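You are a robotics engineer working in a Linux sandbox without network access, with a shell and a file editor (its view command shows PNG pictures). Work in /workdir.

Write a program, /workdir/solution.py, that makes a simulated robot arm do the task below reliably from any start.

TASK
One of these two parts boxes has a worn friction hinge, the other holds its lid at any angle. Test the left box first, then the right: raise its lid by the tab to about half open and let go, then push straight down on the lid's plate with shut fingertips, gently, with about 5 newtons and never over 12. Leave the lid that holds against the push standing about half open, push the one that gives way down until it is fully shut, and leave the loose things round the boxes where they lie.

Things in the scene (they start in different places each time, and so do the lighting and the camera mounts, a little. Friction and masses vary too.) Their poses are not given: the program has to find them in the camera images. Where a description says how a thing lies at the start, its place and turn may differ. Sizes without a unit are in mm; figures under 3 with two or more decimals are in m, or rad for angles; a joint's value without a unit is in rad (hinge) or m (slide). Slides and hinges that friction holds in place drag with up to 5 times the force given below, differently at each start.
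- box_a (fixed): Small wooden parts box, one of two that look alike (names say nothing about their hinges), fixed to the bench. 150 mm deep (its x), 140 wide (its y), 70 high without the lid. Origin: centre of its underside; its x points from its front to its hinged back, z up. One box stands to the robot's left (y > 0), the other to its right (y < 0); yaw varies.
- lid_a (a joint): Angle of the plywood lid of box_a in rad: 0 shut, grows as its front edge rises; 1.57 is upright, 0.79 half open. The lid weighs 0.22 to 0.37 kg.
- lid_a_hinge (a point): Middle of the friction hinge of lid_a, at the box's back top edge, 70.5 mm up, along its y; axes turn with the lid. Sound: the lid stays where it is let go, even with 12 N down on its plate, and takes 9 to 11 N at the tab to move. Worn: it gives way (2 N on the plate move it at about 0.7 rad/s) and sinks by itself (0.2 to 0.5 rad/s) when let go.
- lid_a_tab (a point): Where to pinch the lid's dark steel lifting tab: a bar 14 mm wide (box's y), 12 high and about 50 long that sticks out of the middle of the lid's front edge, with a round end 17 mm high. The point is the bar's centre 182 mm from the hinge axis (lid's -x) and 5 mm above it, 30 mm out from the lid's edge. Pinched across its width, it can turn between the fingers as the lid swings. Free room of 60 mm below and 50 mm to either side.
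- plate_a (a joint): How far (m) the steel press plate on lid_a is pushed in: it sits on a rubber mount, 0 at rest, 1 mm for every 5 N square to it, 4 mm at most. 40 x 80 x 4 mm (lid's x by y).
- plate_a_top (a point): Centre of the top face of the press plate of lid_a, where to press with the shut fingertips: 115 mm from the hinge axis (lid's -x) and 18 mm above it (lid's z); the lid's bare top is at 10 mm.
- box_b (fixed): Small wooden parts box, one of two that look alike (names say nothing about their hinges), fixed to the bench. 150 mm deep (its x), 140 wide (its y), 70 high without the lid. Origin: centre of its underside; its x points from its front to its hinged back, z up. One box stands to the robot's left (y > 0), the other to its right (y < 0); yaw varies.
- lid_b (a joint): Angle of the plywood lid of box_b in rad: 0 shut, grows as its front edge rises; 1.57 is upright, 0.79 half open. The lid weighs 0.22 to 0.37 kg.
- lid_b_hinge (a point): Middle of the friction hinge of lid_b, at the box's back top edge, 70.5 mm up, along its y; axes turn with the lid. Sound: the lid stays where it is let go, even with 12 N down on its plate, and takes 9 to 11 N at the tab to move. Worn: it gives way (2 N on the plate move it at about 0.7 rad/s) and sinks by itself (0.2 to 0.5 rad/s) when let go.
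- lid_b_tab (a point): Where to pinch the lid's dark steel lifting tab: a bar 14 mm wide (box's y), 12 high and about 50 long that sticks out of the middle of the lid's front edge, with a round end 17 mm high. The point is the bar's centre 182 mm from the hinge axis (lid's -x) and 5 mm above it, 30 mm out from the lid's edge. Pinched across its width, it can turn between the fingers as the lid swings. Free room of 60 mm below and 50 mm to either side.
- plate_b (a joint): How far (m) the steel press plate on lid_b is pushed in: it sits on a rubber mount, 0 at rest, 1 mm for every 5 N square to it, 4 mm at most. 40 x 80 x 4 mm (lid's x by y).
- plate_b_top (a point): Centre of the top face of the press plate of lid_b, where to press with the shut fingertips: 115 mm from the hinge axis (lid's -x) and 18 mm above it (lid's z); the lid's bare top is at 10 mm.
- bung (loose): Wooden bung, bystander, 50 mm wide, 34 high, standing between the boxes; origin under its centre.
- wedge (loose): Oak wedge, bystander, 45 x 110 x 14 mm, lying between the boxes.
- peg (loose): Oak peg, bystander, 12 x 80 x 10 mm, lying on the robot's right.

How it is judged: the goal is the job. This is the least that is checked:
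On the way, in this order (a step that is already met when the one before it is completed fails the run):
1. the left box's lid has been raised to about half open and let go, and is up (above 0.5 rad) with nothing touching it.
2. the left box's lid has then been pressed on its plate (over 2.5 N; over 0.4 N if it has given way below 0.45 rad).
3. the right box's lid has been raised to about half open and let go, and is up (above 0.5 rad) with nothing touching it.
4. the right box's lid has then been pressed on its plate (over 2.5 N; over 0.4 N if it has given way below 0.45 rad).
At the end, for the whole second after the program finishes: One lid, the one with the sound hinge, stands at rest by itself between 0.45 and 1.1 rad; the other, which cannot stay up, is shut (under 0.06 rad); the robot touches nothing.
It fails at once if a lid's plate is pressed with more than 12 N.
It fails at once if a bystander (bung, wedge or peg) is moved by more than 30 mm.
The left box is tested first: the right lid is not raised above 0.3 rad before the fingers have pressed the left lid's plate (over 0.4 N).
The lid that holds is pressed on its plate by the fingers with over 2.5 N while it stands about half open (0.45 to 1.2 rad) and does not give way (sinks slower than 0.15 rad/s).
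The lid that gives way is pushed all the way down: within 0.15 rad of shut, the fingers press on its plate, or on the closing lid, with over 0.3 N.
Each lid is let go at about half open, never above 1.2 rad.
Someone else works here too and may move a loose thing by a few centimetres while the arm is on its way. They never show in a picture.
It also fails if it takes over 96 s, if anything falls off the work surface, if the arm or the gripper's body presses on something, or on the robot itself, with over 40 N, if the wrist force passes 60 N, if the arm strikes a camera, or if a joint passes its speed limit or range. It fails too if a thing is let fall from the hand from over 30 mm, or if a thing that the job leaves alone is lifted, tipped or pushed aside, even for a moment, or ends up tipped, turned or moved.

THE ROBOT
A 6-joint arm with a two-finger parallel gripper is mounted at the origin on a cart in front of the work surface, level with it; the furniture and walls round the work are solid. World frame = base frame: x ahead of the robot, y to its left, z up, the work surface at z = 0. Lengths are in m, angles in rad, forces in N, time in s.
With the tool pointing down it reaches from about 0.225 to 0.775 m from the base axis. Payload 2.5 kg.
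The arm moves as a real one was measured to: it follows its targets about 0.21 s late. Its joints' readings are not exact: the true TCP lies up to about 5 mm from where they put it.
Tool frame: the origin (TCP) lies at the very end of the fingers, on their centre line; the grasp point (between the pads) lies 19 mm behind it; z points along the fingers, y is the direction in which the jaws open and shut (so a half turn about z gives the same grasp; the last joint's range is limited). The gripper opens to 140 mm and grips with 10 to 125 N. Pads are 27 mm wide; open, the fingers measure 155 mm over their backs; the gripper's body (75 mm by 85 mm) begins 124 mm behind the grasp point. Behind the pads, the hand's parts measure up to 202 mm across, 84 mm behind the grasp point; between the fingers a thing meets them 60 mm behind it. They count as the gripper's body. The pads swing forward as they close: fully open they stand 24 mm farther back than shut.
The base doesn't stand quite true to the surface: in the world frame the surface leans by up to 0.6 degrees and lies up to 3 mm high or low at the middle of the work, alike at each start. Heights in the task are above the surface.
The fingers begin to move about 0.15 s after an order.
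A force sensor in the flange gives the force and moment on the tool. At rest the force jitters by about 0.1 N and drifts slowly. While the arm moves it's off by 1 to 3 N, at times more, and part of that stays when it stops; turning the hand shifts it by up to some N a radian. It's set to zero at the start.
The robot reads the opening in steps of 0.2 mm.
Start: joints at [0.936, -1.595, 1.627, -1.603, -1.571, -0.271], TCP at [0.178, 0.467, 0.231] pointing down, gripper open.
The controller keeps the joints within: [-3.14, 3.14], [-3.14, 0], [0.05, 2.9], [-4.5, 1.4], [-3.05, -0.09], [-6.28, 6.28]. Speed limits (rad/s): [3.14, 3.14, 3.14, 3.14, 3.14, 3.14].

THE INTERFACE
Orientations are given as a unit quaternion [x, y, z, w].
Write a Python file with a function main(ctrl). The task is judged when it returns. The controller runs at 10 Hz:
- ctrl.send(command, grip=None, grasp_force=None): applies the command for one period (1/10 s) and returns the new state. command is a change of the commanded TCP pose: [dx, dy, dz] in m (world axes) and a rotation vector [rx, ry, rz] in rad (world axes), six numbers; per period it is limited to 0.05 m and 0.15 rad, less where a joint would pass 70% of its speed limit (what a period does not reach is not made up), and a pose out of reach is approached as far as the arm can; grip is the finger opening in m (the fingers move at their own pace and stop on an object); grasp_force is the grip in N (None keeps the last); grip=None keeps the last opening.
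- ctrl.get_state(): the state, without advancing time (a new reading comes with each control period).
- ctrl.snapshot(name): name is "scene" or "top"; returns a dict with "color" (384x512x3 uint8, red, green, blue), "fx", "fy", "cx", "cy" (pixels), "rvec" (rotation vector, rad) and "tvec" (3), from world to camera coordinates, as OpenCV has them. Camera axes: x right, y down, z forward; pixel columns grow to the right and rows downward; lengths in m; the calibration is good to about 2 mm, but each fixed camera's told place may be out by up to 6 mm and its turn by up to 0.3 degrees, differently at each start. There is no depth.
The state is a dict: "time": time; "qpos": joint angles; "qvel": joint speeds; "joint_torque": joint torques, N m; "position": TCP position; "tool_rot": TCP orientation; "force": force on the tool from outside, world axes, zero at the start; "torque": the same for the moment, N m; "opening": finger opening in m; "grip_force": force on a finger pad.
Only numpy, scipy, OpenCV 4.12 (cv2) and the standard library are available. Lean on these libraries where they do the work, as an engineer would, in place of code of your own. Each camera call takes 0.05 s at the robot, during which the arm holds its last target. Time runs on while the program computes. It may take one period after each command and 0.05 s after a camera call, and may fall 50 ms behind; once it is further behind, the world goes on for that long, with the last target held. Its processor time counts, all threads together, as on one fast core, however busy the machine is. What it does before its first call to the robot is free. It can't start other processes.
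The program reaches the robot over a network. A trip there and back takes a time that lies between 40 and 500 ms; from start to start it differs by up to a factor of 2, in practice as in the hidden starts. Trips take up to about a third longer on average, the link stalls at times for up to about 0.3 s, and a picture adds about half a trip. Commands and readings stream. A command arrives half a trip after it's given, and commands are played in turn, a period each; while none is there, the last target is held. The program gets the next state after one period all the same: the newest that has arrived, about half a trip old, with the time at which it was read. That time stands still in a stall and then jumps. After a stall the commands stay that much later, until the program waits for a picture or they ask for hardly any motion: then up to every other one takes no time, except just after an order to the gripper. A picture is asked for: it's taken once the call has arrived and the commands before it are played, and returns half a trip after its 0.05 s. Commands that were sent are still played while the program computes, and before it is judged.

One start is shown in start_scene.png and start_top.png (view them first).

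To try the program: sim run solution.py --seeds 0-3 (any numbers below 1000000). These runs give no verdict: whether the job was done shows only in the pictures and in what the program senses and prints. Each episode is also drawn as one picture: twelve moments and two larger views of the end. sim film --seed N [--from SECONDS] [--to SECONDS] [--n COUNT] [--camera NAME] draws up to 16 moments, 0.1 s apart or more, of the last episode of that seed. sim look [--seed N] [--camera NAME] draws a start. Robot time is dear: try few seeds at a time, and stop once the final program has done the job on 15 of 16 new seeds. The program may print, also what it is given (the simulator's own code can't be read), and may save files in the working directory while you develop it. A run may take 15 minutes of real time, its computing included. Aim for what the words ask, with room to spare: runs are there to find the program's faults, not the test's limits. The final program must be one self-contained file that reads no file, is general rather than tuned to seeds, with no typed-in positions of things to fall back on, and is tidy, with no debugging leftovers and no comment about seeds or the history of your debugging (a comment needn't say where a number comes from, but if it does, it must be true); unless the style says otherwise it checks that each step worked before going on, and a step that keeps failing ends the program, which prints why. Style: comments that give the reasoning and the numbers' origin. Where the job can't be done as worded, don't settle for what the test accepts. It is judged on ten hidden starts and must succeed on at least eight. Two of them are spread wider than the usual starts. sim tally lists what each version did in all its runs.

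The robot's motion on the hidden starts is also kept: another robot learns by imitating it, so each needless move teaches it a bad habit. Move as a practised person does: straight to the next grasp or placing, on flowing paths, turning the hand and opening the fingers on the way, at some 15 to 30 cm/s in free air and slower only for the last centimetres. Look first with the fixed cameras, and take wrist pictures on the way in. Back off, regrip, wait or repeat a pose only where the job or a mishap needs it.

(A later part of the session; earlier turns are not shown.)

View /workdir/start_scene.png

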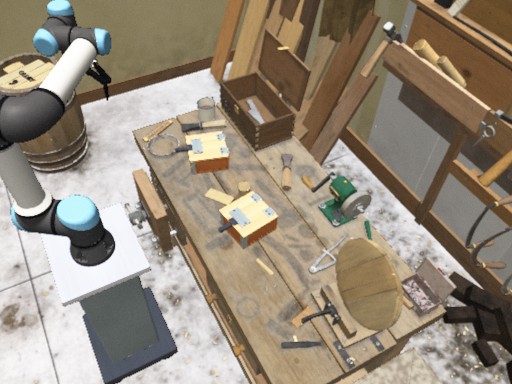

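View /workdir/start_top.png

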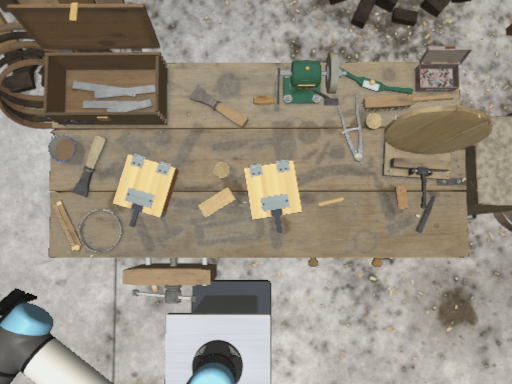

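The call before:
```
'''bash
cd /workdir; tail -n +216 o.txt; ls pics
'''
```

```text
215 22.11 app    c  -34.6  346.2  196.7 p  -10.8  391.5  198.8 F   6.9 -12.0   0.0 g  50 o  50.0 gf  0.0
216 22.15 app    c  -42.6  330.6  195.8 p  -13.0  387.2  198.6 F   6.7 -11.4  -0.5 g  50 o  50.0 gf  0.0
217 22.15 app    c  -51.1  314.0  194.5 p  -13.0  387.2  198.6 F   6.7 -11.4  -0.5 g  50 o  50.0 gf  0.0
218 22.41 app    c  -60.1  296.5  193.0 p  -28.7  356.9  197.4 F   6.4 -12.3  -0.3 g  50 o  50.0 gf  0.0
219 22.48 app    c  -69.4  278.1  191.2 p  -31.2  352.1  197.2 F   6.9 -11.5  -0.2 g  50 o  50.0 gf  0.0
220 22.60 app    c  -78.9  259.2  189.0 p  -36.5  341.9  196.5 F   6.3 -10.3   0.4 g  50 o  50.0 gf  0.0
221 22.69 app    c  -88.7  239.7  186.4 p  -42.4  330.3  195.7 F   6.8 -10.8   0.6 g  50 o  50.0 gf  0.0
222 22.81 app    c  -98.5  219.8  183.2 p  -51.4  312.4  194.4 F   6.6 -10.5  -0.2 g  50 o  50.0 gf  0.0
223 22.91 app    c -108.4  199.6  179.5 p  -60.0  295.3  193.0 F   6.6 -10.2   0.8 g  50 o  50.0 gf  0.0
224 22.99 app    c -118.2  179.3  175.2 p  -67.5  280.3  191.4 F   6.1  -9.9  -0.3 g  50 o  50.0 gf  0.0
225 23.10 app    c -127.8  158.9  170.2 p  -77.7  260.0  189.1 F   6.5  -9.4   0.2 g  50 o  50.0 gf  0.0
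226 23.21 app    c -137.2  138.8  164.3 p  -88.1  239.0  186.2 F   6.8  -9.4   0.4 g  50 o  50.0 gf  0.0
227 23.31 app    c -146.2  119.1  157.5 p  -97.8  219.2  183.0 F   6.6  -9.4   0.0 g  50 o  50.0 gf  0.0
228 23.39 app    c -154.7   99.9  149.6 p -105.9  202.5  179.9 F   7.0  -9.4   0.1 g  50 o  50.0 gf  0.0
229 23.50 app    c -162.6   81.5  140.4 p -116.5  180.6  175.2 F   6.9  -8.5  -0.4 g  50 o  50.0 gf  0.0
230 23.58 app    c -169.7   64.3  129.9 p -124.4  163.8  171.1 F   8.0  -9.0   0.2 g  50 o  50.0 gf  0.0
231 23.70 app    c -175.7   48.7  118.0 p -135.3  140.5  164.3 F   6.0  -8.7   0.5 g  50 o  50.0 gf  0.0
232 23.81 app    c -180.5   35.1  104.6 p -145.0  119.3  156.8 F   7.8  -8.5   0.1 g  50 o  50.0 gf  0.0
233 23.91 app    c -184.0   23.9   90.0 p -153.4  100.3  148.8 F   7.4  -9.0   0.3 g  50 o  50.0 gf  0.0
234 24.01 app    c -186.2   15.4   74.7 p -161.2   82.2  139.6 F   6.5  -8.2   0.5 g  50 o  50.0 gf  0.0
235 24.06 app    c -187.2    9.6   59.5 p -164.8   73.5  134.5 F   6.5  -7.9  -0.5 g  50 o  50.0 gf  0.0
236 24.06 app    c -187.4    6.0   45.1 p -164.8   73.5  134.5 F   6.5  -7.9  -0.5 g  50 o  50.0 gf  0.0
237 24.31 app    c -187.1    4.0   31.9 p -178.9   36.6  103.8 F   6.8  -8.5   0.5 g  50 o  50.0 gf  0.0
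238 24.41 app    c -186.7    3.0   20.3 p -182.4   25.6   89.5 F   6.4  -7.8   0.5 g  50 o  50.0 gf  0.0
239 24.48 app    c -186.4    2.5   10.5 p -184.3   19.1   78.4 F   6.2  -7.9   0.1 g  50 o  50.0 gf  0.0
240 24.60 app    c -186.1    2.4    2.6 p -186.0   11.6   61.2 F   6.6  -7.7   0.8 g  50 o  50.0 gf  0.0
241 24.69 app    c -186.0    2.4   -3.2 p -186.5    7.8   48.2 F   6.2  -7.3   0.1 g  50 o  50.0 gf  0.0
242 24.80 app    c -186.0    2.4   -6.8 p -186.7    5.0   34.1 F   6.3  -7.2   0.3 g  50 o  50.0 gf  0.0
243 24.91 app    c -186.0    2.4   -8.0 p -186.5    3.5   21.6 F   6.4  -7.2   0.1 g  50 o  50.0 gf  0.0
244 24.99 settle c -186.0    2.4   -8.0 p -186.4    2.9   13.4 F   6.4  -8.2  -0.0 g  50 o  50.0 gf  0.0
245 25.10 settle c -186.0    2.4   -8.0 p -186.2    2.6    4.8 F   6.5  -7.5  -0.0 g  50 o  50.0 gf  0.0
246 25.21 settle c -186.0    2.4   -8.0 p -186.1    2.5   -1.5 F   6.8  -7.6   0.4 g  50 o  50.0 gf  0.0
247 25.30 settle c -186.0    2.4   -8.0 p -186.1    2.4   -4.8 F   6.6  -7.7   0.2 g  50 o  50.0 gf  0.0
248 25.38 settle c -186.0    2.4   -8.0 p -186.1    2.4   -6.4 F   6.7  -7.6   0.4 g  50 o  50.0 gf  0.0
249 25.50 close  c -186.0    2.4   -8.0 p -186.0    2.4   -7.5 F   6.8  -7.3   0.4 g   0 o  50.0 gf  0.0
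250 25.61 close  c -186.0    2.4   -8.0 p -186.0    2.4   -7.8 F   6.9  -7.6   0.5 g   0 o  50.0 gf  0.0
251 25.71 close  c -186.0    2.4   -8.0 p -186.0    2.4   -7.9 F   6.5  -7.6   0.4 g   0 o  42.2 gf  0.0
252 25.78 close  c -186.0    2.4   -8.0 p -186.0    2.4   -8.0 F   7.0  -7.4   0.6 g   0 o  23.6 gf  0.0
253 25.78 close  c -186.0    2.4   -8.0 p -186.0    2.4   -8.0 F   7.0  -7.4   0.6 g   0 o  23.6 gf  0.0
254 25.99 close  c -186.0    2.4   -8.0 p -185.9   -0.3   -7.2 F   8.9 -26.6  -3.5 g   0 o  13.8 gf  9.7
255 26.08 close  c -186.0    2.4   -8.0 p -185.9   -0.3   -7.2 F   8.8 -26.4  -3.3 g   0 o  13.8 gf  9.7
256 26.21 close  c -186.0    2.4   -8.0 p -185.9   -0.3   -7.2 F   8.9 -26.5  -3.2 g   0 o  13.8 gf  9.7
257 26.31 close  c -186.0    2.4   -8.0 p -185.9   -0.3   -7.2 F   8.9 -26.7  -3.4 g   0 o  13.8 gf  9.7
258 26.38 close  c -186.0    2.4   -8.0 p -185.9   -0.3   -7.2 F   8.6 -26.5  -3.4 g   0 o  13.8 gf  9.8
259 26.51 close  c -186.0    2.4   -8.0 p -185.9   -0.3   -7.2 F   9.0 -26.5  -3.2 g   0 o  13.8 gf  9.8
260 26.61 close  c -186.0    2.4   -8.0 p -185.9   -0.3   -7.2 F   9.1 -26.7  -3.1 g   0 o  13.8 gf  9.8
261 26.71 centre c -186.0    1.4   -8.0 p -185.9   -0.3   -7.2 F   9.1 -26.5  -3.4 g   0 o  13.8 gf  9.8
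262 26.79 centre c -186.0    0.5   -8.0 p -185.9   -0.4   -7.2 F   8.8 -26.3  -3.5 g   0 o  13.8 gf  9.7
263 26.91 centre c -186.0   -0.5   -8.0 p -185.9   -0.5   -7.2 F   8.3 -23.9  -1.8 g   0 o  13.8 gf  9.7
264 26.92 centre c -186.0   -1.3   -8.0 p -185.9   -0.5   -7.2 F   8.2 -23.7  -1.4 g   0 o  13.8 gf  9.7
265 26.92 centre c -186.0   -2.1   -8.0 p -185.9   -0.5   -7.2 F   8.2 -23.7  -1.4 g   0 o  13.8 gf  9.7
266 27.21 centre c -186.0   -2.9   -8.0 p -186.0   -1.0   -7.7 F   7.2 -13.2  -0.5 g   0 o  13.6 gf  9.7
267 27.31 centre c -186.0   -3.2   -8.0 p -186.0   -1.1   -7.8 F   7.3 -11.4  -0.4 g   0 o  13.6 gf  9.7
268 27.41 centre c -186.0   -3.4   -8.0 p -186.0   -1.2   -7.8 F   6.3  -7.7   2.6 g   0 o  13.6 gf  9.8
269 27.48 centre c -186.0   -3.4   -8.0 p -186.0   -1.4   -7.9 F   5.3  -3.9   5.0 g   0 o  13.6 gf 10.0
270 27.61 centre c -186.0   -3.2   -8.0 p -186.0   -1.6   -7.9 F   3.5   2.4   9.6 g   0 o  13.6 gf 10.6
271 27.70 centre c -186.0   -2.7   -8.0 p -186.0   -1.7   -7.9 F   2.8   5.3  11.6 g   0 o  13.6 gf 10.9
272 27.81 centre c -186.0   -2.1   -8.0 p -185.9   -1.8   -7.9 F   2.6   6.9  12.5 g   0 o  13.6 gf 11.1
273 27.88 centre c -186.0   -1.3   -8.0 p -185.9   -1.8   -7.9 F   2.4   6.6  12.3 g   0 o  13.6 gf 11.0
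274 27.99 centre c -186.0   -0.6   -8.0 p -185.9   -1.6   -7.9 F   3.1   4.8  10.5 g   0 o  13.6 gf 10.8
275 28.10 centre c -186.0    0.0   -8.0 p -185.9   -1.5   -7.9 F   4.3   1.1   8.0 g   0 o  13.6 gf 10.5
276 28.20 firm   c -186.0    0.0   -8.0 p -185.9   -1.3   -7.9 F   5.2  -3.1   4.6 g   0 o  13.6 gf 10.2
277 28.31 firm   c -186.0    0.0   -8.0 p -185.9   -1.2   -7.7 F   4.8  -6.2   3.9 g   0 o  12.1 gf 40.8
278 28.41 firm   c -186.0    0.0   -8.0 p -185.9   -1.0   -7.7 F   6.7 -10.9   1.6 g   0 o  12.1 gf 40.6
279 28.42 firm   c -186.0    0.0   -8.0 p -185.9   -1.0   -7.7 F   6.4 -10.8   1.7 g   0 o  12.1 gf 40.6
280 28.42 firm   c -186.0    0.0   -8.0 p -185.9   -1.0   -7.7 F   6.4 -10.8   1.7 g   0 o  12.1 gf 40.6
281 28.71 lift   c -186.0   -0.0   -6.6 p -185.9   -0.9   -7.7 F   7.5 -13.5  -0.5 g   0 o  12.1 gf 40.4
282 28.78 lift   c -185.8    0.0   -2.8 p -185.9   -0.9   -7.7 F   7.6 -13.6  -0.3 g   0 o  12.1 gf 40.4
283 28.91 lift   c -185.4   -0.0    3.3 p -185.9   -0.9   -7.7 F   7.6 -13.5  -0.3 g   0 o  12.1 gf 40.4
284 29.00 lift   c -184.5    0.0   11.2 p -185.9   -0.9   -7.7 F   8.0 -13.8  -0.6 g   0 o  12.1 gf 40.4
285 29.11 lift   c -183.0   -0.0   20.6 p -186.0   -0.9   -7.4 F   8.6 -14.7  -3.2 g   0 o  12.1 gf 40.2
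286 29.20 lift   c -180.8   -0.0   31.1 p -185.9   -0.8   -6.0 F  10.0 -15.9  -5.3 g   0 o  12.1 gf 40.0
287 29.29 lift   c -177.6    0.0   42.4 p -185.8   -0.8   -3.2 F  11.6 -17.1  -8.2 g   0 o  12.1 gf 39.8
288 29.40 lift   c -173.6   -0.0   54.1 p -185.4   -0.9    2.4 F  10.8 -17.1  -8.3 g   0 o  12.1 gf 39.8
289 29.49 lift   c -168.6    0.0   65.7 p -184.7   -0.9    8.8 F  10.3 -16.8  -8.7 g   0 o  12.1 gf 39.7
290 29.60 lift   c -162.8   -0.0   77.0 p -183.3   -1.0   18.0 F   9.3 -17.2  -9.6 g   0 o  12.1 gf 39.7
291 29.70 lift   c -156.5    0.0   87.6 p -181.2   -1.1   27.9 F   9.5 -17.9  -9.9 g   0 o  12.1 gf 39.8
292 29.81 lift   c -149.9    0.0   97.3 p -178.1   -1.2   39.6 F   8.5 -17.4  -9.1 g   0 o  12.1 gf 39.9
293 29.91 lift   c -143.2    0.0  105.8 p -174.3   -1.3   50.8 F   8.8 -18.5 -10.2 g   0 o  12.1 gf 40.0
294 29.99 lift   c -137.0   -0.0  112.9 p -170.4   -1.4   60.3 F   8.7 -18.5 -10.2 g   0 o  12.1 gf 40.1
295 30.11 lift   c -131.5    0.0  118.7 p -164.1   -1.5   73.4 F   8.4 -20.4  -9.9 g   0 o  12.1 gf 40.3
296 30.15 lift   c -127.1   -0.0  122.9 p -161.6   -1.6   77.8 F   8.6 -20.6 -10.0 g   0 o  12.1 gf 40.3
297 30.15 lift   c -124.3   -0.0  125.5 p -161.6   -1.6   77.8 F   8.6 -20.6 -10.0 g   0 o  12.1 gf 40.3
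298 30.41 lift   c -123.2    0.0  126.4 p -145.2   -1.8  102.2 F  12.0 -23.2 -12.7 g   0 o  12.1 gf 40.6
299 30.51 held   c -123.2    0.0  126.4 p -139.0   -1.8  109.5 F  12.7 -24.2 -14.7 g   0 o  12.1 gf 40.6
300 30.60 held   c -123.2    0.0  126.4 p -134.0   -1.9  115.1 F  13.2 -25.1 -14.8 g   0 o  12.1 gf 40.7
301 30.70 held   c -123.2    0.0  126.4 p -129.5   -1.9  119.7 F  13.4 -25.2 -15.6 g   0 o  12.1 gf 40.8
302 30.81 held   c -123.2    0.0  126.4 p -126.2   -1.9  122.9 F  13.8 -26.0 -16.0 g   0 o  12.1 gf 40.7
303 30.90 held   c -123.2    0.0  126.4 p -124.6   -1.9  124.3 F  14.4 -26.6 -16.6 g   0 o  12.1 gf 40.7
304 31.01 held   c -123.2    0.0  126.4 p -123.8   -1.9  125.1 F  14.7 -26.7 -17.2 g   0 o  12.1 gf 40.7
305 31.11 held   c -123.2    0.0  126.4 p -123.5   -1.9  125.3 F  14.7 -26.9 -17.2 g   0 o  12.1 gf 40.7
306 31.21 held   c -123.2    0.0  126.4 p -123.4   -1.9  125.4 F  14.7 -27.1 -17.5 g   0 o  12.1 gf 40.7
307 31.30 held   c -123.2    0.0  126.4 p -123.3   -1.9  125.5 F  14.8 -27.0 -17.3 g   0 o  12.1 gf 40.6
308 31.41 held   c -123.2    0.0  126.4 p -123.3   -1.9  125.5 F  14.9 -26.9 -17.3 g   0 o  12.1 gf 40.6
309 31.51 open   c -123.2    0.0  126.4 p -123.3   -1.9  125.5 F  15.0 -26.9 -17.5 g  35 o  12.1 gf 40.6
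310 31.61 open   c -123.2    0.0  126.4 p -123.3   -1.9  125.5 F  15.1 -26.8 -17.5 g  35 o  12.1 gf 40.6
311 31.69 open   c -123.2    0.0  126.4 p -123.3   -1.9  125.5 F  16.8 -26.8 -18.2 g  35 o  13.2 gf 23.4
312 31.81 open   c -123.2    0.0  126.4 p -123.3   -0.1  126.2 F   6.4  -7.5   0.3 g  35 o  34.7 gf  0.0
313 31.82 open   c -123.2    0.0  126.4 p -123.3   -0.1  126.3 F   6.8  -7.8   0.1 g  35 o  34.9 gf  0.0
314 32.00 open   c -123.2    0.0  126.4 p -123.2   -0.0  126.4 F   6.7  -7.8  -0.2 g  35 o  34.9 gf  0.0
315 32.09 hop    c -121.9   -0.0  127.8 p -123.2   -0.0  126.4 F   6.7  -7.9  -0.4 g  35 o  34.9 gf  0.0
316 32.21 hop    c -117.9   -0.0  131.3 p -123.2   -0.0  126.4 F   6.7  -7.9  -0.1 g  35 o  34.9 gf  0.0
317 32.31 hop    c -111.4   -0.0  136.1 p -123.0    0.0  126.6 F   6.9  -8.1  -0.7 g  35 o  34.9 gf  0.0
318 32.41 hop    c -102.6   -0.0  141.0 p -121.7    0.0  127.9 F   6.3  -7.2  -0.4 g  35 o  34.9 gf  0.0
319 32.50 hop    c  -91.7    0.0  144.7 p -118.9   -0.0  130.3 F   6.1  -6.9  -0.3 g  35 o  34.9 gf  0.0
320 32.61 hop    c  -79.6    0.0  145.6 p -113.2   -0.1  134.4 F   5.9  -8.0  -0.1 g   0 o  34.9 gf  0.0
321 32.71 hop    c  -67.9    0.0  142.4 p -105.6   -0.2  138.7 F   6.2  -7.4  -0.0 g   0 o  34.9 gf  0.0
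322 32.78 hop    c  -59.1    0.0  135.2 p  -98.5   -0.2  141.5 F   5.9  -7.7   0.7 g   0 o  34.9 gf  0.0
323 32.89 hop    c  -54.2    0.0  126.4 p  -86.9   -0.3  143.7 F   6.4  -8.0   0.3 g   0 o  16.7 gf  0.0
324 33.01 hop    c  -52.3    0.0  118.6 p  -74.2   -0.3  142.0 F   6.1  -7.7   0.5 g   0 o   0.0 gf  0.0
325 33.10 hop    c  -51.8   -0.0  113.3 p  -65.7   -0.2  137.5 F   6.7  -7.0   1.0 g   0 o   0.0 gf  0.0
326 33.20 hop    c  -51.8    0.0  111.4 p  -59.1   -0.1  130.6 F   7.2  -7.5   0.4 g   0 o   0.0 gf  0.0
327 33.31 hop    c  -51.8    0.0  111.4 p  -55.0   -0.1  122.9 F   7.2  -7.1   0.1 g   0 o   0.0 gf  0.0
328 33.41 hop    c  -51.8    0.0  111.4 p  -53.2    0.0  117.2 F   7.0  -7.6   0.1 g   0 o   0.0 gf  0.0
329 33.51 hop    c  -51.8    0.0  111.4 p  -52.4    0.0  113.9 F   6.4  -7.2   0.3 g   0 o   0.0 gf  0.0
330 33.61 hop    c  -51.8    0.0  111.4 p  -52.0    0.0  112.4 F   6.7  -7.5   0.3 g   0 o   0.0 gf  0.0
331 33.70 hop    c  -51.8    0.0  111.4 p  -51.9    0.0  111.8 F   6.8  -7.5   0.4 g   0 o   0.0 gf  0.0
332 33.81 hop    c  -51.8    0.0  111.4 p  -51.8    0.0  111.5 F   6.7  -7.4   0.3 g   0 o   0.0 gf  0.0
333 33.91 creep  c  -51.8    0.0  111.1 p  -51.8   -0.0  111.4 F   6.8  -7.7   0.3 g   0 o   0.0 gf  0.0
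334 34.01 creep  c  -51.8    0.0  110.8 p  -51.8   -0.0  111.4 F   6.7  -7.7   0.3 g   0 o   0.0 gf  0.0
335 34.11 creep  c  -51.8    0.0  110.5 p  -51.8   -0.0  111.3 F   6.4  -7.2   0.5 g   0 o   0.0 gf  0.0
336 34.20 creep  c  -51.8    0.0  110.2 p  -51.8    0.0  111.1 F   6.7  -7.5   0.2 g   0 o   0.0 gf  0.0
337 34.31 creep  c  -51.8    0.0  109.9 p  -51.8   -0.0  110.9 F   6.5  -7.4   0.5 g   0 o   0.0 gf  0.0
338 34.39 creep  c  -51.8    0.0  109.6 p  -51.8    0.0  110.6 F   6.5  -7.6   0.5 g   0 o   0.0 gf  0.0
339 34.39 creep  c  -51.8    0.0  109.3 p  -51.8    0.0  110.6 F   6.5  -7.6   0.5 g   0 o   0.0 gf  0.0
340 34.61 creep  c  -51.8    0.0  109.0 p  -51.8    0.0  110.0 F   6.6  -7.6   0.5 g   0 o   0.0 gf  0.0
341 34.71 creep  c  -51.8    0.0  108.7 p  -51.8    0.0  109.8 F   6.7  -7.6   0.6 g   0 o   0.0 gf  0.0
342 34.80 creep  c  -51.8    0.0  108.4 p  -51.8    0.0  109.5 F   6.6  -7.3   0.4 g   0 o   0.0 gf  0.0
343 34.91 creep  c  -51.8    0.0  108.1 p  -51.8    0.0  109.2 F   6.8  -7.5   0.6 g   0 o   0.0 gf  0.0
344 35.00 creep  c  -51.8    0.0  107.8 p  -51.8    0.0  109.0 F   6.7  -7.6   0.3 g   0 o   0.0 gf  0.0
345 35.11 creep  c  -51.8    0.0  107.5 p  -51.8    0.0  108.7 F   7.1  -7.5   0.3 g   0 o   0.0 gf  0.0
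346 35.21 creep  c  -51.8    0.0  107.2 p  -51.8    0.0  108.4 F   6.7  -7.4   0.4 g   0 o   0.0 gf  0.0
347 35.29 creep  c  -51.8    0.0  106.9 p  -51.8    0.0  108.1 F   6.5  -7.5   0.5 g   0 o   0.0 gf  0.0
348 35.40 creep  c  -51.8    0.0  106.6 p  -51.8   -0.0  107.8 F   6.7  -7.7   0.3 g   0 o   0.0 gf  0.0
349 35.50 creep  c  -51.8    0.0  106.3 p  -51.8    0.0  107.5 F   6.7  -7.7   0.6 g   0 o   0.0 gf  0.0
350 35.60 creep  c  -51.8    0.0  106.0 p  -51.8    0.0  107.2 F   6.6  -7.7   0.6 g   0 o   0.0 gf  0.0
351 35.71 creep  c  -51.8    0.0  105.7 p  -51.8    0.0  106.9 F   6.6  -7.8   0.3 g   0 o   0.0 gf  0.0
352 35.80 creep  c  -51.8    0.0  105.4 p  -51.8    0.0  106.6 F   6.7  -7.7   0.4 g   0 o   0.0 gf  0.0
353 35.89 creep  c  -51.8    0.0  105.1 p  -51.8    0.0  106.3 F   6.6  -7.6   0.5 g   0 o   0.0 gf  0.0
354 36.01 creep  c  -51.8    0.0  104.8 p  -51.8    0.0  106.0 F   6.6  -7.5   0.7 g   0 o   0.0 gf  0.0
355 36.11 creep  c  -51.8    0.0  104.5 p  -51.8    0.0  105.7 F   6.6  -7.6   0.6 g   0 o   0.0 gf  0.0
356 36.21 creep  c  -51.8    0.0  104.2 p  -51.8    0.0  105.4 F   6.6  -8.0   0.6 g   0 o   0.0 gf  0.0
357 36.30 creep  c  -51.8    0.0  103.9 p  -51.8   -0.0  105.1 F   6.7  -7.5   0.5 g   0 o   0.0 gf  0.0
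< truncated lines 144-174 >
...   95.8 F   6.9  -7.4   0.4 g   0 o   0.0 gf  0.0
389 39.50 creep  c  -51.8    0.0   94.3 p  -51.8   -0.0   95.5 F   6.6  -7.3   0.6 g   0 o   0.0 gf  0.0
390 39.61 creep  c  -51.8    0.0   94.0 p  -51.8    0.0   95.2 F   7.0  -7.2   0.6 g   0 o   0.0 gf  0.0
391 39.71 creep  c  -51.8    0.0   93.7 p  -51.8    0.0   94.9 F   6.8  -7.4   0.5 g   0 o   0.0 gf  0.0
392 39.79 creep  c  -51.8    0.0   93.4 p  -51.8    0.0   94.6 F   6.7  -7.4   0.7 g   0 o   0.0 gf  0.0
393 39.91 creep  c  -51.8    0.0   93.1 p  -51.8   -0.0   94.3 F   6.7  -7.5   0.9 g   0 o   0.0 gf  0.0
394 39.99 creep  c  -51.8    0.0   92.8 p  -51.8   -0.0   94.0 F   7.1  -7.4   0.4 g   0 o   0.0 gf  0.0
395 40.10 creep  c  -51.8    0.0   92.5 p  -51.8    0.0   93.7 F   6.6  -7.4   0.5 g   0 o   0.0 gf  0.0
396 40.17 creep  c  -51.8    0.0   92.2 p  -51.8    0.0   93.5 F   6.9  -7.2   0.7 g   0 o   0.0 gf  0.0
397 40.31 creep  c  -51.8    0.0   91.9 p  -51.8    0.0   93.1 F   6.8  -7.4   0.3 g   0 o   0.0 gf  0.0
398 40.40 creep  c  -51.8    0.0   91.6 p  -51.8    0.0   92.8 F   6.9  -7.4   0.5 g   0 o   0.0 gf  0.0
399 40.48 creep  c  -51.8    0.0   91.3 p  -51.8    0.0   92.5 F   6.7  -7.5   0.7 g   0 o   0.0 gf  0.0
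400 40.61 creep  c  -51.8    0.0   91.0 p  -51.8    0.0   92.2 F   6.9  -7.4   0.3 g   0 o   0.0 gf  0.0
401 40.70 creep  c  -51.8    0.0   90.7 p  -51.8    0.0   91.9 F   6.9  -7.5   0.5 g   0 o   0.0 gf  0.0
402 40.80 creep  c  -51.8    0.0   90.4 p  -51.8    0.0   91.6 F   6.7  -7.4   0.5 g   0 o   0.0 gf  0.0
403 40.89 creep  c  -51.8    0.0   90.1 p  -51.8    0.0   91.3 F   6.7  -6.9   0.6 g   0 o   0.0 gf  0.0
404 40.98 creep  c  -51.8    0.0   89.8 p  -51.8    0.0   91.1 F   6.7  -7.3   0.5 g   0 o   0.0 gf  0.0
405 41.09 creep  c  -51.8    0.0   89.5 p  -51.8    0.0   90.7 F   6.5  -7.7   0.8 g   0 o   0.0 gf  0.0
406 41.21 creep  c  -51.8    0.0   89.2 p  -51.8    0.0   90.4 F   6.6  -7.4   0.5 g   0 o   0.0 gf  0.0
407 41.30 creep  c  -51.8    0.0   88.9 p  -51.8    0.0   90.1 F   6.9  -7.2   0.7 g   0 o   0.0 gf  0.1
408 41.41 creep  c  -51.8    0.0   88.6 p  -51.8   -0.0   89.8 F   6.8  -7.2   1.3 g   0 o   0.0 gf  0.2
409 41.51 creep  c  -51.8    0.0   88.3 p  -51.8   -0.0   89.5 F   6.8  -7.1   1.0 g   0 o   0.0 gf  0.2
410 41.58 creep  c  -51.8    0.0   88.0 p  -51.8   -0.0   89.3 F   6.6  -7.3   0.9 g   0 o   0.0 gf  0.2
411 41.67 creep  c  -51.8    0.0   87.7 p  -51.8   -0.0   89.0 F   6.8  -7.5   1.0 g   0 o   0.0 gf  0.2
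412 41.80 creep  c  -51.8    0.0   87.4 p  -51.8   -0.0   88.7 F   6.8  -7.5   1.3 g   0 o   0.0 gf  0.2
413 41.91 creep  c  -51.8    0.0   87.1 p  -51.8   -0.0   88.3 F   6.8  -7.3   1.1 g   0 o   0.0 gf  0.2
414 42.00 creep  c  -51.8    0.0   86.8 p  -51.8   -0.0   88.1 F   6.9  -7.3   1.3 g   0 o   0.0 gf  0.2
415 42.11 creep  c  -51.8    0.0   86.5 p  -51.8   -0.0   87.7 F   6.7  -7.5   1.1 g   0 o   0.0 gf  0.2
416 42.21 creep  c  -51.8    0.0   86.2 p  -51.8   -0.0   87.4 F   7.2  -7.1   0.8 g   0 o   0.0 gf  0.2
417 42.27 creep  c  -51.8    0.0   85.9 p  -51.8   -0.0   87.2 F   6.9  -7.6   1.0 g   0 o   0.0 gf  0.2
418 42.40 creep  c  -51.8    0.0   85.6 p  -51.8   -0.0   86.9 F   6.7  -7.4   1.1 g   0 o   0.0 gf  0.2
419 42.51 creep  c  -51.8    0.0   85.3 p  -51.8   -0.0   86.5 F   6.9  -7.7   1.0 g   0 o   0.0 gf  0.2
420 42.61 creep  c  -51.8    0.0   85.0 p  -51.8   -0.0   86.2 F   6.6  -7.6   1.3 g   0 o   0.0 gf  0.2
421 42.70 creep  c  -51.8    0.0   84.7 p  -51.8   -0.0   86.0 F   7.0  -7.6   1.1 g   0 o   0.0 gf  0.2
422 42.80 creep  c  -51.8    0.0   84.4 p  -51.8   -0.0   85.7 F   7.0  -7.6   1.1 g   0 o   0.0 gf  0.2
423 42.91 down   c  -53.7    0.0   83.6 p  -51.8   -0.0   85.3 F   6.9  -7.3   0.9 g   0 o   0.0 gf  0.2
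424 43.01 down   c  -58.9   -0.0   81.5 p  -51.8   -0.0   85.0 F   6.5  -7.4   1.1 g   0 o   0.0 gf  0.2
425 43.11 down   c  -66.6   -0.0   78.2 p  -51.9   -0.1   84.7 F   6.8  -7.2   1.2 g   0 o   0.0 gf  0.3
426 43.20 down   c  -76.0    0.0   73.7 p  -52.6   -0.1   84.3 F   7.9  -7.5   0.9 g   0 o   0.0 gf  0.5
427 43.27 down   c  -86.0    0.0   68.0 p  -54.2   -0.0   83.5 F   9.3  -7.9   1.0 g   0 o  -0.0 gf  0.7
428 43.41 down   c  -95.9   -0.0   61.3 p  -60.3   -0.0   80.8 F  10.6  -7.2   0.3 g   0 o  -0.0 gf  1.2
429 43.49 down   c -104.5   -0.0   53.5 p  -66.1   -0.1   78.2 F  11.6  -7.2   0.9 g   0 o  -0.0 gf  1.4
430 43.60 down   c -110.7   -0.0   45.3 p  -75.3   -0.1   73.6 F  11.6  -7.5   1.0 g   0 o  -0.0 gf  1.6
431 43.71 down   c -114.0    0.0   37.6 p  -85.4   -0.2   67.6 F  11.5  -7.7   1.5 g   0 o  -0.0 gf  1.5
432 43.80 down   c -114.9    0.0   32.0 p  -93.8   -0.3   61.6 F  10.6  -7.5   2.4 g   0 o  -0.0 gf  1.4
433 43.88 down   c -115.0    0.0   30.0 p -100.0   -0.3   56.1 F  10.5  -8.1   2.1 g   0 o  -0.0 gf  1.3
434 44.01 down   c -115.0    0.0   30.0 p -108.2   -0.2   45.8 F   8.9  -7.8   1.8 g   0 o  -0.0 gf  1.0
435 44.10 down   c -115.0    0.0   30.0 p -111.6   -0.1   39.5 F   8.4  -7.8   1.4 g   0 o  -0.0 gf  0.7
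436 44.21 down   c -115.0    0.0   30.0 p -113.7   -0.0   34.2 F   7.5  -7.6   0.4 g   0 o  -0.0 gf  0.3
437 44.31 down   c -115.0    0.0   30.0 p -114.5   -0.0   31.8 F   7.0  -7.3   0.3 g   0 o  -0.0 gf  0.0
438 44.40 down   c -115.0    0.0   30.0 p -114.8    0.0   30.7 F   6.7  -7.4   0.1 g   0 o  -0.0 gf  0.0
439 44.51 down   c -115.0    0.0   30.0 p -114.9    0.0   30.3 F   6.9  -7.5   0.1 g   0 o  -0.0 gf  0.0
440 44.61 creep2 c -115.0    0.0   29.8 p -115.0    0.0   30.1 F   6.7  -7.6   0.5 g   0 o  -0.0 gf  0.0
441 44.70 creep2 c -115.0    0.0   29.6 p -115.0    0.0   30.0 F   6.5  -7.4   0.2 g   0 o  -0.0 gf  0.0
442 44.81 creep2 c -115.0    0.0   29.4 p -115.0    0.0   30.0 F   6.7  -7.5   0.4 g   0 o  -0.0 gf  0.0
443 44.90 creep2 c -115.0    0.0   29.2 p -115.0   -0.0   29.8 F   6.5  -7.5   0.5 g   0 o  -0.0 gf  0.0
444 45.00 creep2 c -115.0    0.0   29.0 p -115.0    0.0   29.6 F   7.0  -7.4   0.4 g   0 o  -0.0 gf  0.0
445 45.09 creep2 c -115.0    0.0   28.8 p -115.0    0.0   29.5 F   6.8  -7.7   0.2 g   0 o  -0.0 gf  0.0
446 45.19 creep2 c -115.0    0.0   28.6 p -115.0    0.0   29.3 F   6.8  -8.0   0.3 g   0 o  -0.0 gf  0.0
447 45.30 creep2 c -115.0    0.0   28.4 p -115.0    0.0   29.1 F   6.6  -7.7   0.0 g   0 o  -0.0 gf  0.0
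448 45.41 creep2 c -115.0    0.0   28.2 p -115.0    0.0   28.9 F   6.9  -7.5   0.3 g   0 o  -0.0 gf  0.0
449 45.51 creep2 c -115.0    0.0   28.0 p -115.0    0.0   28.7 F   6.6  -7.7   0.2 g   0 o  -0.0 gf  0.0
450 45.56 creep2 c -115.0    0.0   27.8 p -115.0    0.0   28.6 F   6.6  -7.8   0.3 g   0 o  -0.0 gf  0.0
451 45.69 creep2 c -115.0    0.0   27.6 p -115.0    0.0   28.3 F   6.4  -7.9   0.3 g   0 o  -0.0 gf  0.0
452 45.81 creep2 c -115.0    0.0   27.4 p -115.0    0.0   28.1 F   6.7  -7.7   0.3 g   0 o  -0.0 gf  0.0
453 45.90 creep2 c -115.0    0.0   27.2 p -115.0    0.0   27.9 F   6.9  -7.5   0.2 g   0 o  -0.0 gf  0.0
454 46.01 creep2 c -115.0    0.0   27.0 p -115.0    0.0   27.7 F   6.7  -7.4   0.4 g   0 o  -0.0 gf  0.0
455 46.09 creep2 c -115.0    0.0   26.8 p -115.0    0.0   27.5 F   6.7  -7.7   0.4 g   0 o  -0.0 gf  0.0
456 46.21 creep2 c -115.0    0.0   26.6 p -115.0    0.0   27.3 F   6.9  -7.5   0.5 g   0 o  -0.0 gf  0.0
457 46.31 creep2 c -115.0    0.0   26.4 p -115.0    0.0   27.1 F   6.8  -7.6   0.1 g   0 o  -0.0 gf  0.0
458 46.41 creep2 c -115.0    0.0   26.2 p -115.0    0.0   26.9 F   6.6  -7.5   0.2 g   0 o  -0.0 gf  0.0
459 46.51 creep2 c -115.0    0.0   26.0 p -115.0    0.0   26.7 F   6.7  -7.5   0.2 g   0 o  -0.0 gf  0.0
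460 46.61 creep2 c -115.0    0.0   25.8 p -115.0    0.0   26.5 F   6.8  -7.7   0.1 g   0 o  -0.0 gf  0.0
461 46.71 creep2 c -115.0    0.0   25.6 p -115.0    0.0   26.3 F   6.6  -7.4   0.8 g   0 o  -0.0 gf  0.0
462 46.80 creep2 c -115.0    0.0   25.4 p -115.0    0.0   26.1 F   6.7  -7.5   0.3 g   0 o  -0.0 gf  0.0
463 46.91 creep2 c -115.0    0.0   25.2 p -115.0    0.0   25.9 F   6.7  -7.4   0.4 g   0 o  -0.0 gf  0.0
464 46.99 creep2 c -115.0    0.0   25.0 p -115.0    0.0   25.7 F   6.7  -7.5   0.2 g   0 o  -0.0 gf  0.0
465 47.10 creep2 c -115.0    0.0   24.8 p -115.0    0.0   25.5 F   6.8  -7.4   0.5 g   0 o  -0.0 gf  0.0
466 47.21 creep2 c -115.0    0.0   24.6 p -115.0    0.0   25.3 F   6.5  -7.5   0.3 g   0 o  -0.0 gf  0.0
467 47.29 creep2 c -115.0    0.0   24.4 p -115.0    0.0   25.1 F   6.8  -7.6   0.4 g   0 o  -0.0 gf  0.0
468 47.40 creep2 c -115.0    0.0   24.2 p -115.0    0.0   24.9 F   6.7  -7.3   0.6 g   0 o  -0.0 gf  0.0
469 47.50 creep2 c -115.0    0.0   24.0 p -115.0    0.0   24.7 F   6.7  -7.4   0.2 g   0 o  -0.0 gf  0.0
470 47.61 creep2 c -115.0    0.0   23.8 p -115.0    0.0   24.5 F   6.5  -7.4   0.3 g   0 o  -0.0 gf  0.0
471 47.71 creep2 c -115.0    0.0   23.6 p -115.0    0.0   24.3 F   6.5  -7.4   0.5 g   0 o  -0.0 gf  0.0
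472 47.79 creep2 c -115.0    0.0   23.4 p -115.0    0.0   24.1 F   6.7  -7.5   0.4 g   0 o  -0.0 gf  0.0
473 47.90 creep2 c -115.0    0.0   23.2 p -115.0    0.0   23.9 F   6.9  -7.7   0.4 g   0 o  -0.0 gf  0.0
474 48.01 creep2 c -115.0    0.0   23.0 p -115.0    0.0   23.7 F   6.6  -7.4   0.3 g   0 o  -0.0 gf  0.0
475 48.11 creep2 c -115.0    0.0   22.8 p -115.0    0.0   23.5 F   7.1  -7.7   0.4 g   0 o  -0.0 gf  0.0
476 48.21 creep2 c -115.0    0.0   22.6 p -115.0    0.0   23.3 F   6.8  -7.8   0.5 g   0 o  -0.0 gf  0.0
477 48.31 creep2 c -115.0    0.0   22.4 p -115.0    0.0   23.1 F   6.8  -7.8   0.5 g   0 o  -0.0 gf  0.0
478 48.39 creep2 c -115.0    0.0   22.2 p -115.0    0.0   22.9 F   6.7  -7.5   0.4 g   0 o  -0.0 gf  0.0
479 48.49 creep2 c -115.0    0.0   22.0 p -115.0    0.0   22.7 F   6.8  -7.5   0.5 g   0 o  -0.0 gf  0.0
480 48.60 creep2 c -115.0    0.0   21.8 p -115.0    0.0   22.5 F   6.9  -7.7   0.3 g   0 o  -0.0 gf  0.0
481 48.71 creep2 c -115.0    0.0   21.6 p -115.0    0.0   22.3 F   6.7  -7.8   0.6 g   0 o  -0.0 gf  0.0
482 48.80 creep2 c -115.0    0.0   21.4 p -115.0    0.0   22.1 F   6.8  -7.5   0.6 g   0 o  -0.0 gf  0.0
483 48.89 creep2 c -115.0    0.0   21.2 p -115.0    0.0   21.9 F   6.9  -7.6   0.4 g   0 o  -0.0 gf  0.0
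484 49.00 creep2 c -115.0    0.0   21.0 p -115.0    0.0   21.7 F   6.9  -7.6   0.5 g   0 o  -0.0 gf  0.0
485 49.10 creep2 c -115.0    0.0   20.8 p -115.0    0.0   21.5 F   6.8  -7.4   0.5 g   0 o  -0.0 gf  0.0
486 49.21 creep2 c -115.0    0.0   20.6 p -115.0    0.0   21.3 F   6.8  -7.6   0.8 g   0 o  -0.0 gf  0.0
487 49.30 creep2 c -115.0    0.0   20.4 p -115.0    0.0   21.1 F   7.0  -7.5   0.9 g   0 o  -0.0 gf  0.0
488 49.40 creep2 c -115.0    0.0   20.2 p -115.0    0.0   20.9 F   6.7  -7.6   0.7 g   0 o  -0.0 gf  0.0
489 49.50 creep2 c -115.0    0.0   20.0 p -115.0    0.0   20.7 F   7.1  -7.6   0.5 g   0 o  -0.0 gf  0.0
490 49.61 creep2 c -115.0    0.0   19.8 p -115.0    0.0   20.5 F   7.0  -7.5   0.7 g   0 o  -0.0 gf  0.0
491 49.71 creep2 c -115.0    0.0   19.6 p -115.0    0.0   20.3 F   6.9  -7.5   0.3 g   0 o  -0.0 gf  0.0
492 49.81 creep2 c -115.0    0.0   19.4 p -115.0    0.0   20.1 F   7.0  -7.7   0.5 g   0 o  -0.0 gf  0.0
493 49.90 creep2 c -115.0    0.0   19.2 p -115.0    0.0   19.9 F   6.8  -7.6   0.6 g   0 o  -0.0 gf  0.0
494 49.99 creep2 c -115.0    0.0   19.0 p -115.0    0.0   19.7 F   6.9  -7.6   0.5 g   0 o  -0.0 gf  0.0
495 50.11 creep2 c -115.0    0.0   18.8 p -115.0    0.0   19.5 F   6.8  -7.8   0.5 g   0 o  -0.0 gf  0.0
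496 50.20 creep2 c -115.0    0.0   18.6 p -115.0    0.0   19.3 F   6.8  -7.4   0.3 g   0 o  -0.0 gf  0.0
497 50.29 creep2 c -115.0    0.0   18.4 p -115.0    0.0   19.1 F   7.0  -7.7   0.5 g   0 o  -0.0 gf  0.0
498 50.41 creep2 c -115.0    0.0   18.2 p -115.0    0.0   18.9 F   6.9  -7.8   0.9 g   0 o  -0.0 gf  0.0
499 50.49 creep2 c -115.0    0.0   18.0 p -115.0    0.0   18.7 F   6.9  -7.4   0.5 g   0 o  -0.0 gf  0.0
500 50.60 creep2 c -115.0    0.0   17.8 p -115.0    0.0   18.5 F   6.9  -7.5   0.8 g   0 o  -0.0 gf  0.1
501 50.70 creep2 c -115.0    0.0   17.6 p -115.0    0.0   18.4 F   6.7  -7.3   1.5 g   0 o   0.0 gf  0.4
502 50.73 creep2 c -115.0    0.0   17.4 p -115.0   -0.0   18.3 F   6.3  -7.2   1.7 g   0 o   0.0 gf  0.6
503 50.91 creep2 c -115.0    0.0   17.2 p -115.0   -0.0   18.0 F   6.2  -7.1   2.8 g   0 o   0.0 gf  1.2
504 50.98 creep2 c -115.0    0.0   17.0 p -115.0   -0.0   17.9 F   6.0  -6.7   3.0 g   0 o   0.0 gf  1.4
505 51.11 creep2 c -115.0    0.0   16.8 p -115.0   -0.0   17.7 F   5.6  -6.7   4.0 g   0 o   0.0 gf  1.9
506 51.21 hold   c -115.0    0.0   16.8 p -115.0   -0.0   17.5 F   5.2  -6.5   5.2 g   0 o   0.0 gf  2.3
507 51.31 hold   c -115.0    0.0   16.8 p -115.0   -0.0   17.4 F   5.0  -6.2   5.7 g   0 o   0.0 gf  2.7
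508 51.40 hold   c -115.0    0.0   16.8 p -115.0   -0.0   17.3 F   4.7  -6.1   6.2 g   0 o   0.0 gf  2.9
509 51.48 hold   c -115.0    0.0   16.8 p -115.0   -0.0   17.2 F   4.8  -5.7   6.0 g   0 o   0.0 gf  3.0
510 51.60 hold   c -115.0    0.0   16.8 p -115.0   -0.0   17.2 F   4.8  -5.8   6.3 g   0 o   0.0 gf  3.0
511 51.70 hold   c -115.0    0.0   16.8 p -115.0   -0.0   17.2 F   4.7  -5.9   6.6 g   0 o   0.0 gf  3.0
512 51.80 hold   c -115.0    0.0   16.8 p -115.0   -0.0   17.2 F   4.8  -5.9   6.5 g   0 o   0.0 gf  3.0
513 51.91 hold   c -115.0    0.0   16.8 p -115.0   -0.0   17.2 F   4.6  -5.7   6.5 g   0 o   0.0 gf  3.0
514 52.01 hold   c -115.0    0.0   16.8 p -115.0   -0.0   17.2 F   5.0  -6.0   6.5 g   0 o   0.0 gf  3.0
515 52.11 hold   c -115.0    0.0   16.8 p -115.0   -0.0   17.2 F   4.7  -5.6   6.5 g   0 o   0.0 gf  3.0
516 52.21 hold   c -115.0    0.0   16.8 p -115.0   -0.0   17.2 F   4.6  -5.8   6.4 g   0 o   0.0 gf  3.0
517 52.31 hold   c -115.0    0.0   16.8 p -115.0   -0.0   17.2 F   4.7  -6.0   6.3 g   0 o   0.0 gf  3.0
518 52.41 up     c -115.0   -0.0   19.9 p -115.0   -0.0   17.2 F   4.8  -5.7   6.7 g   0 o   0.0 gf  3.0
519 52.51 up     c -115.0    0.0   28.4 p -115.0   -0.0   17.2 F   5.0  -6.2   6.3 g   0 o   0.0 gf  3.0
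520 52.61 up     c -115.0    0.0   41.5 p -115.0    0.0   18.1 F   6.2  -7.1   2.1 g   0 o   0.0 gf  1.1
521 52.71 up     c -115.0    0.0   58.0 p -115.1    0.1   21.4 F   7.1  -7.5  -1.1 g   0 o   0.0 gf  0.0
522 52.81 up     c -115.0   -0.0   77.1 p -115.1    0.0   29.0 F   6.9  -7.6  -1.1 g   0 o   0.0 gf  0.0
523 52.89 up     c -115.0    0.0   97.6 p -115.0   -0.0   38.4 F   6.7  -7.9  -0.3 g   0 o   0.0 gf  0.0
524 53.01 up     c -115.0   -0.0  118.7 p -114.8   -0.2   55.7 F   6.4  -7.3  -0.8 g   0 o   0.0 gf  0.0
525 53.10 up     c -115.0    0.0  139.2 p -114.7   -0.3   72.0 F   6.3  -7.3  -0.2 g   0 o   0.0 gf  0.0
526 53.19 up     c -115.0   -0.0  158.3 p -114.6   -0.4   89.7 F   7.1  -7.7  -0.2 g   0 o   0.0 gf  0.0
527 53.30 up     c -115.0    0.0  174.8 p -114.5   -0.5  111.6 F   6.4  -7.7  -0.6 g   0 o   0.0 gf  0.0
528 53.39 up     c -115.0    0.0  187.9 p -114.4   -0.6  130.0 F   6.5  -7.2  -0.4 g   0 o   0.0 gf  0.0
529 53.51 up     c -115.0    0.0  196.4 p -114.5   -0.5  151.5 F   6.8  -8.0  -0.6 g   0 o   0.0 gf  0.0
530 53.59 up     c -115.0    0.0  199.5 p -114.5   -0.5  165.2 F   6.2  -7.5  -1.1 g   0 o   0.0 gf  0.0
film_25_0.png
look_1.png
```

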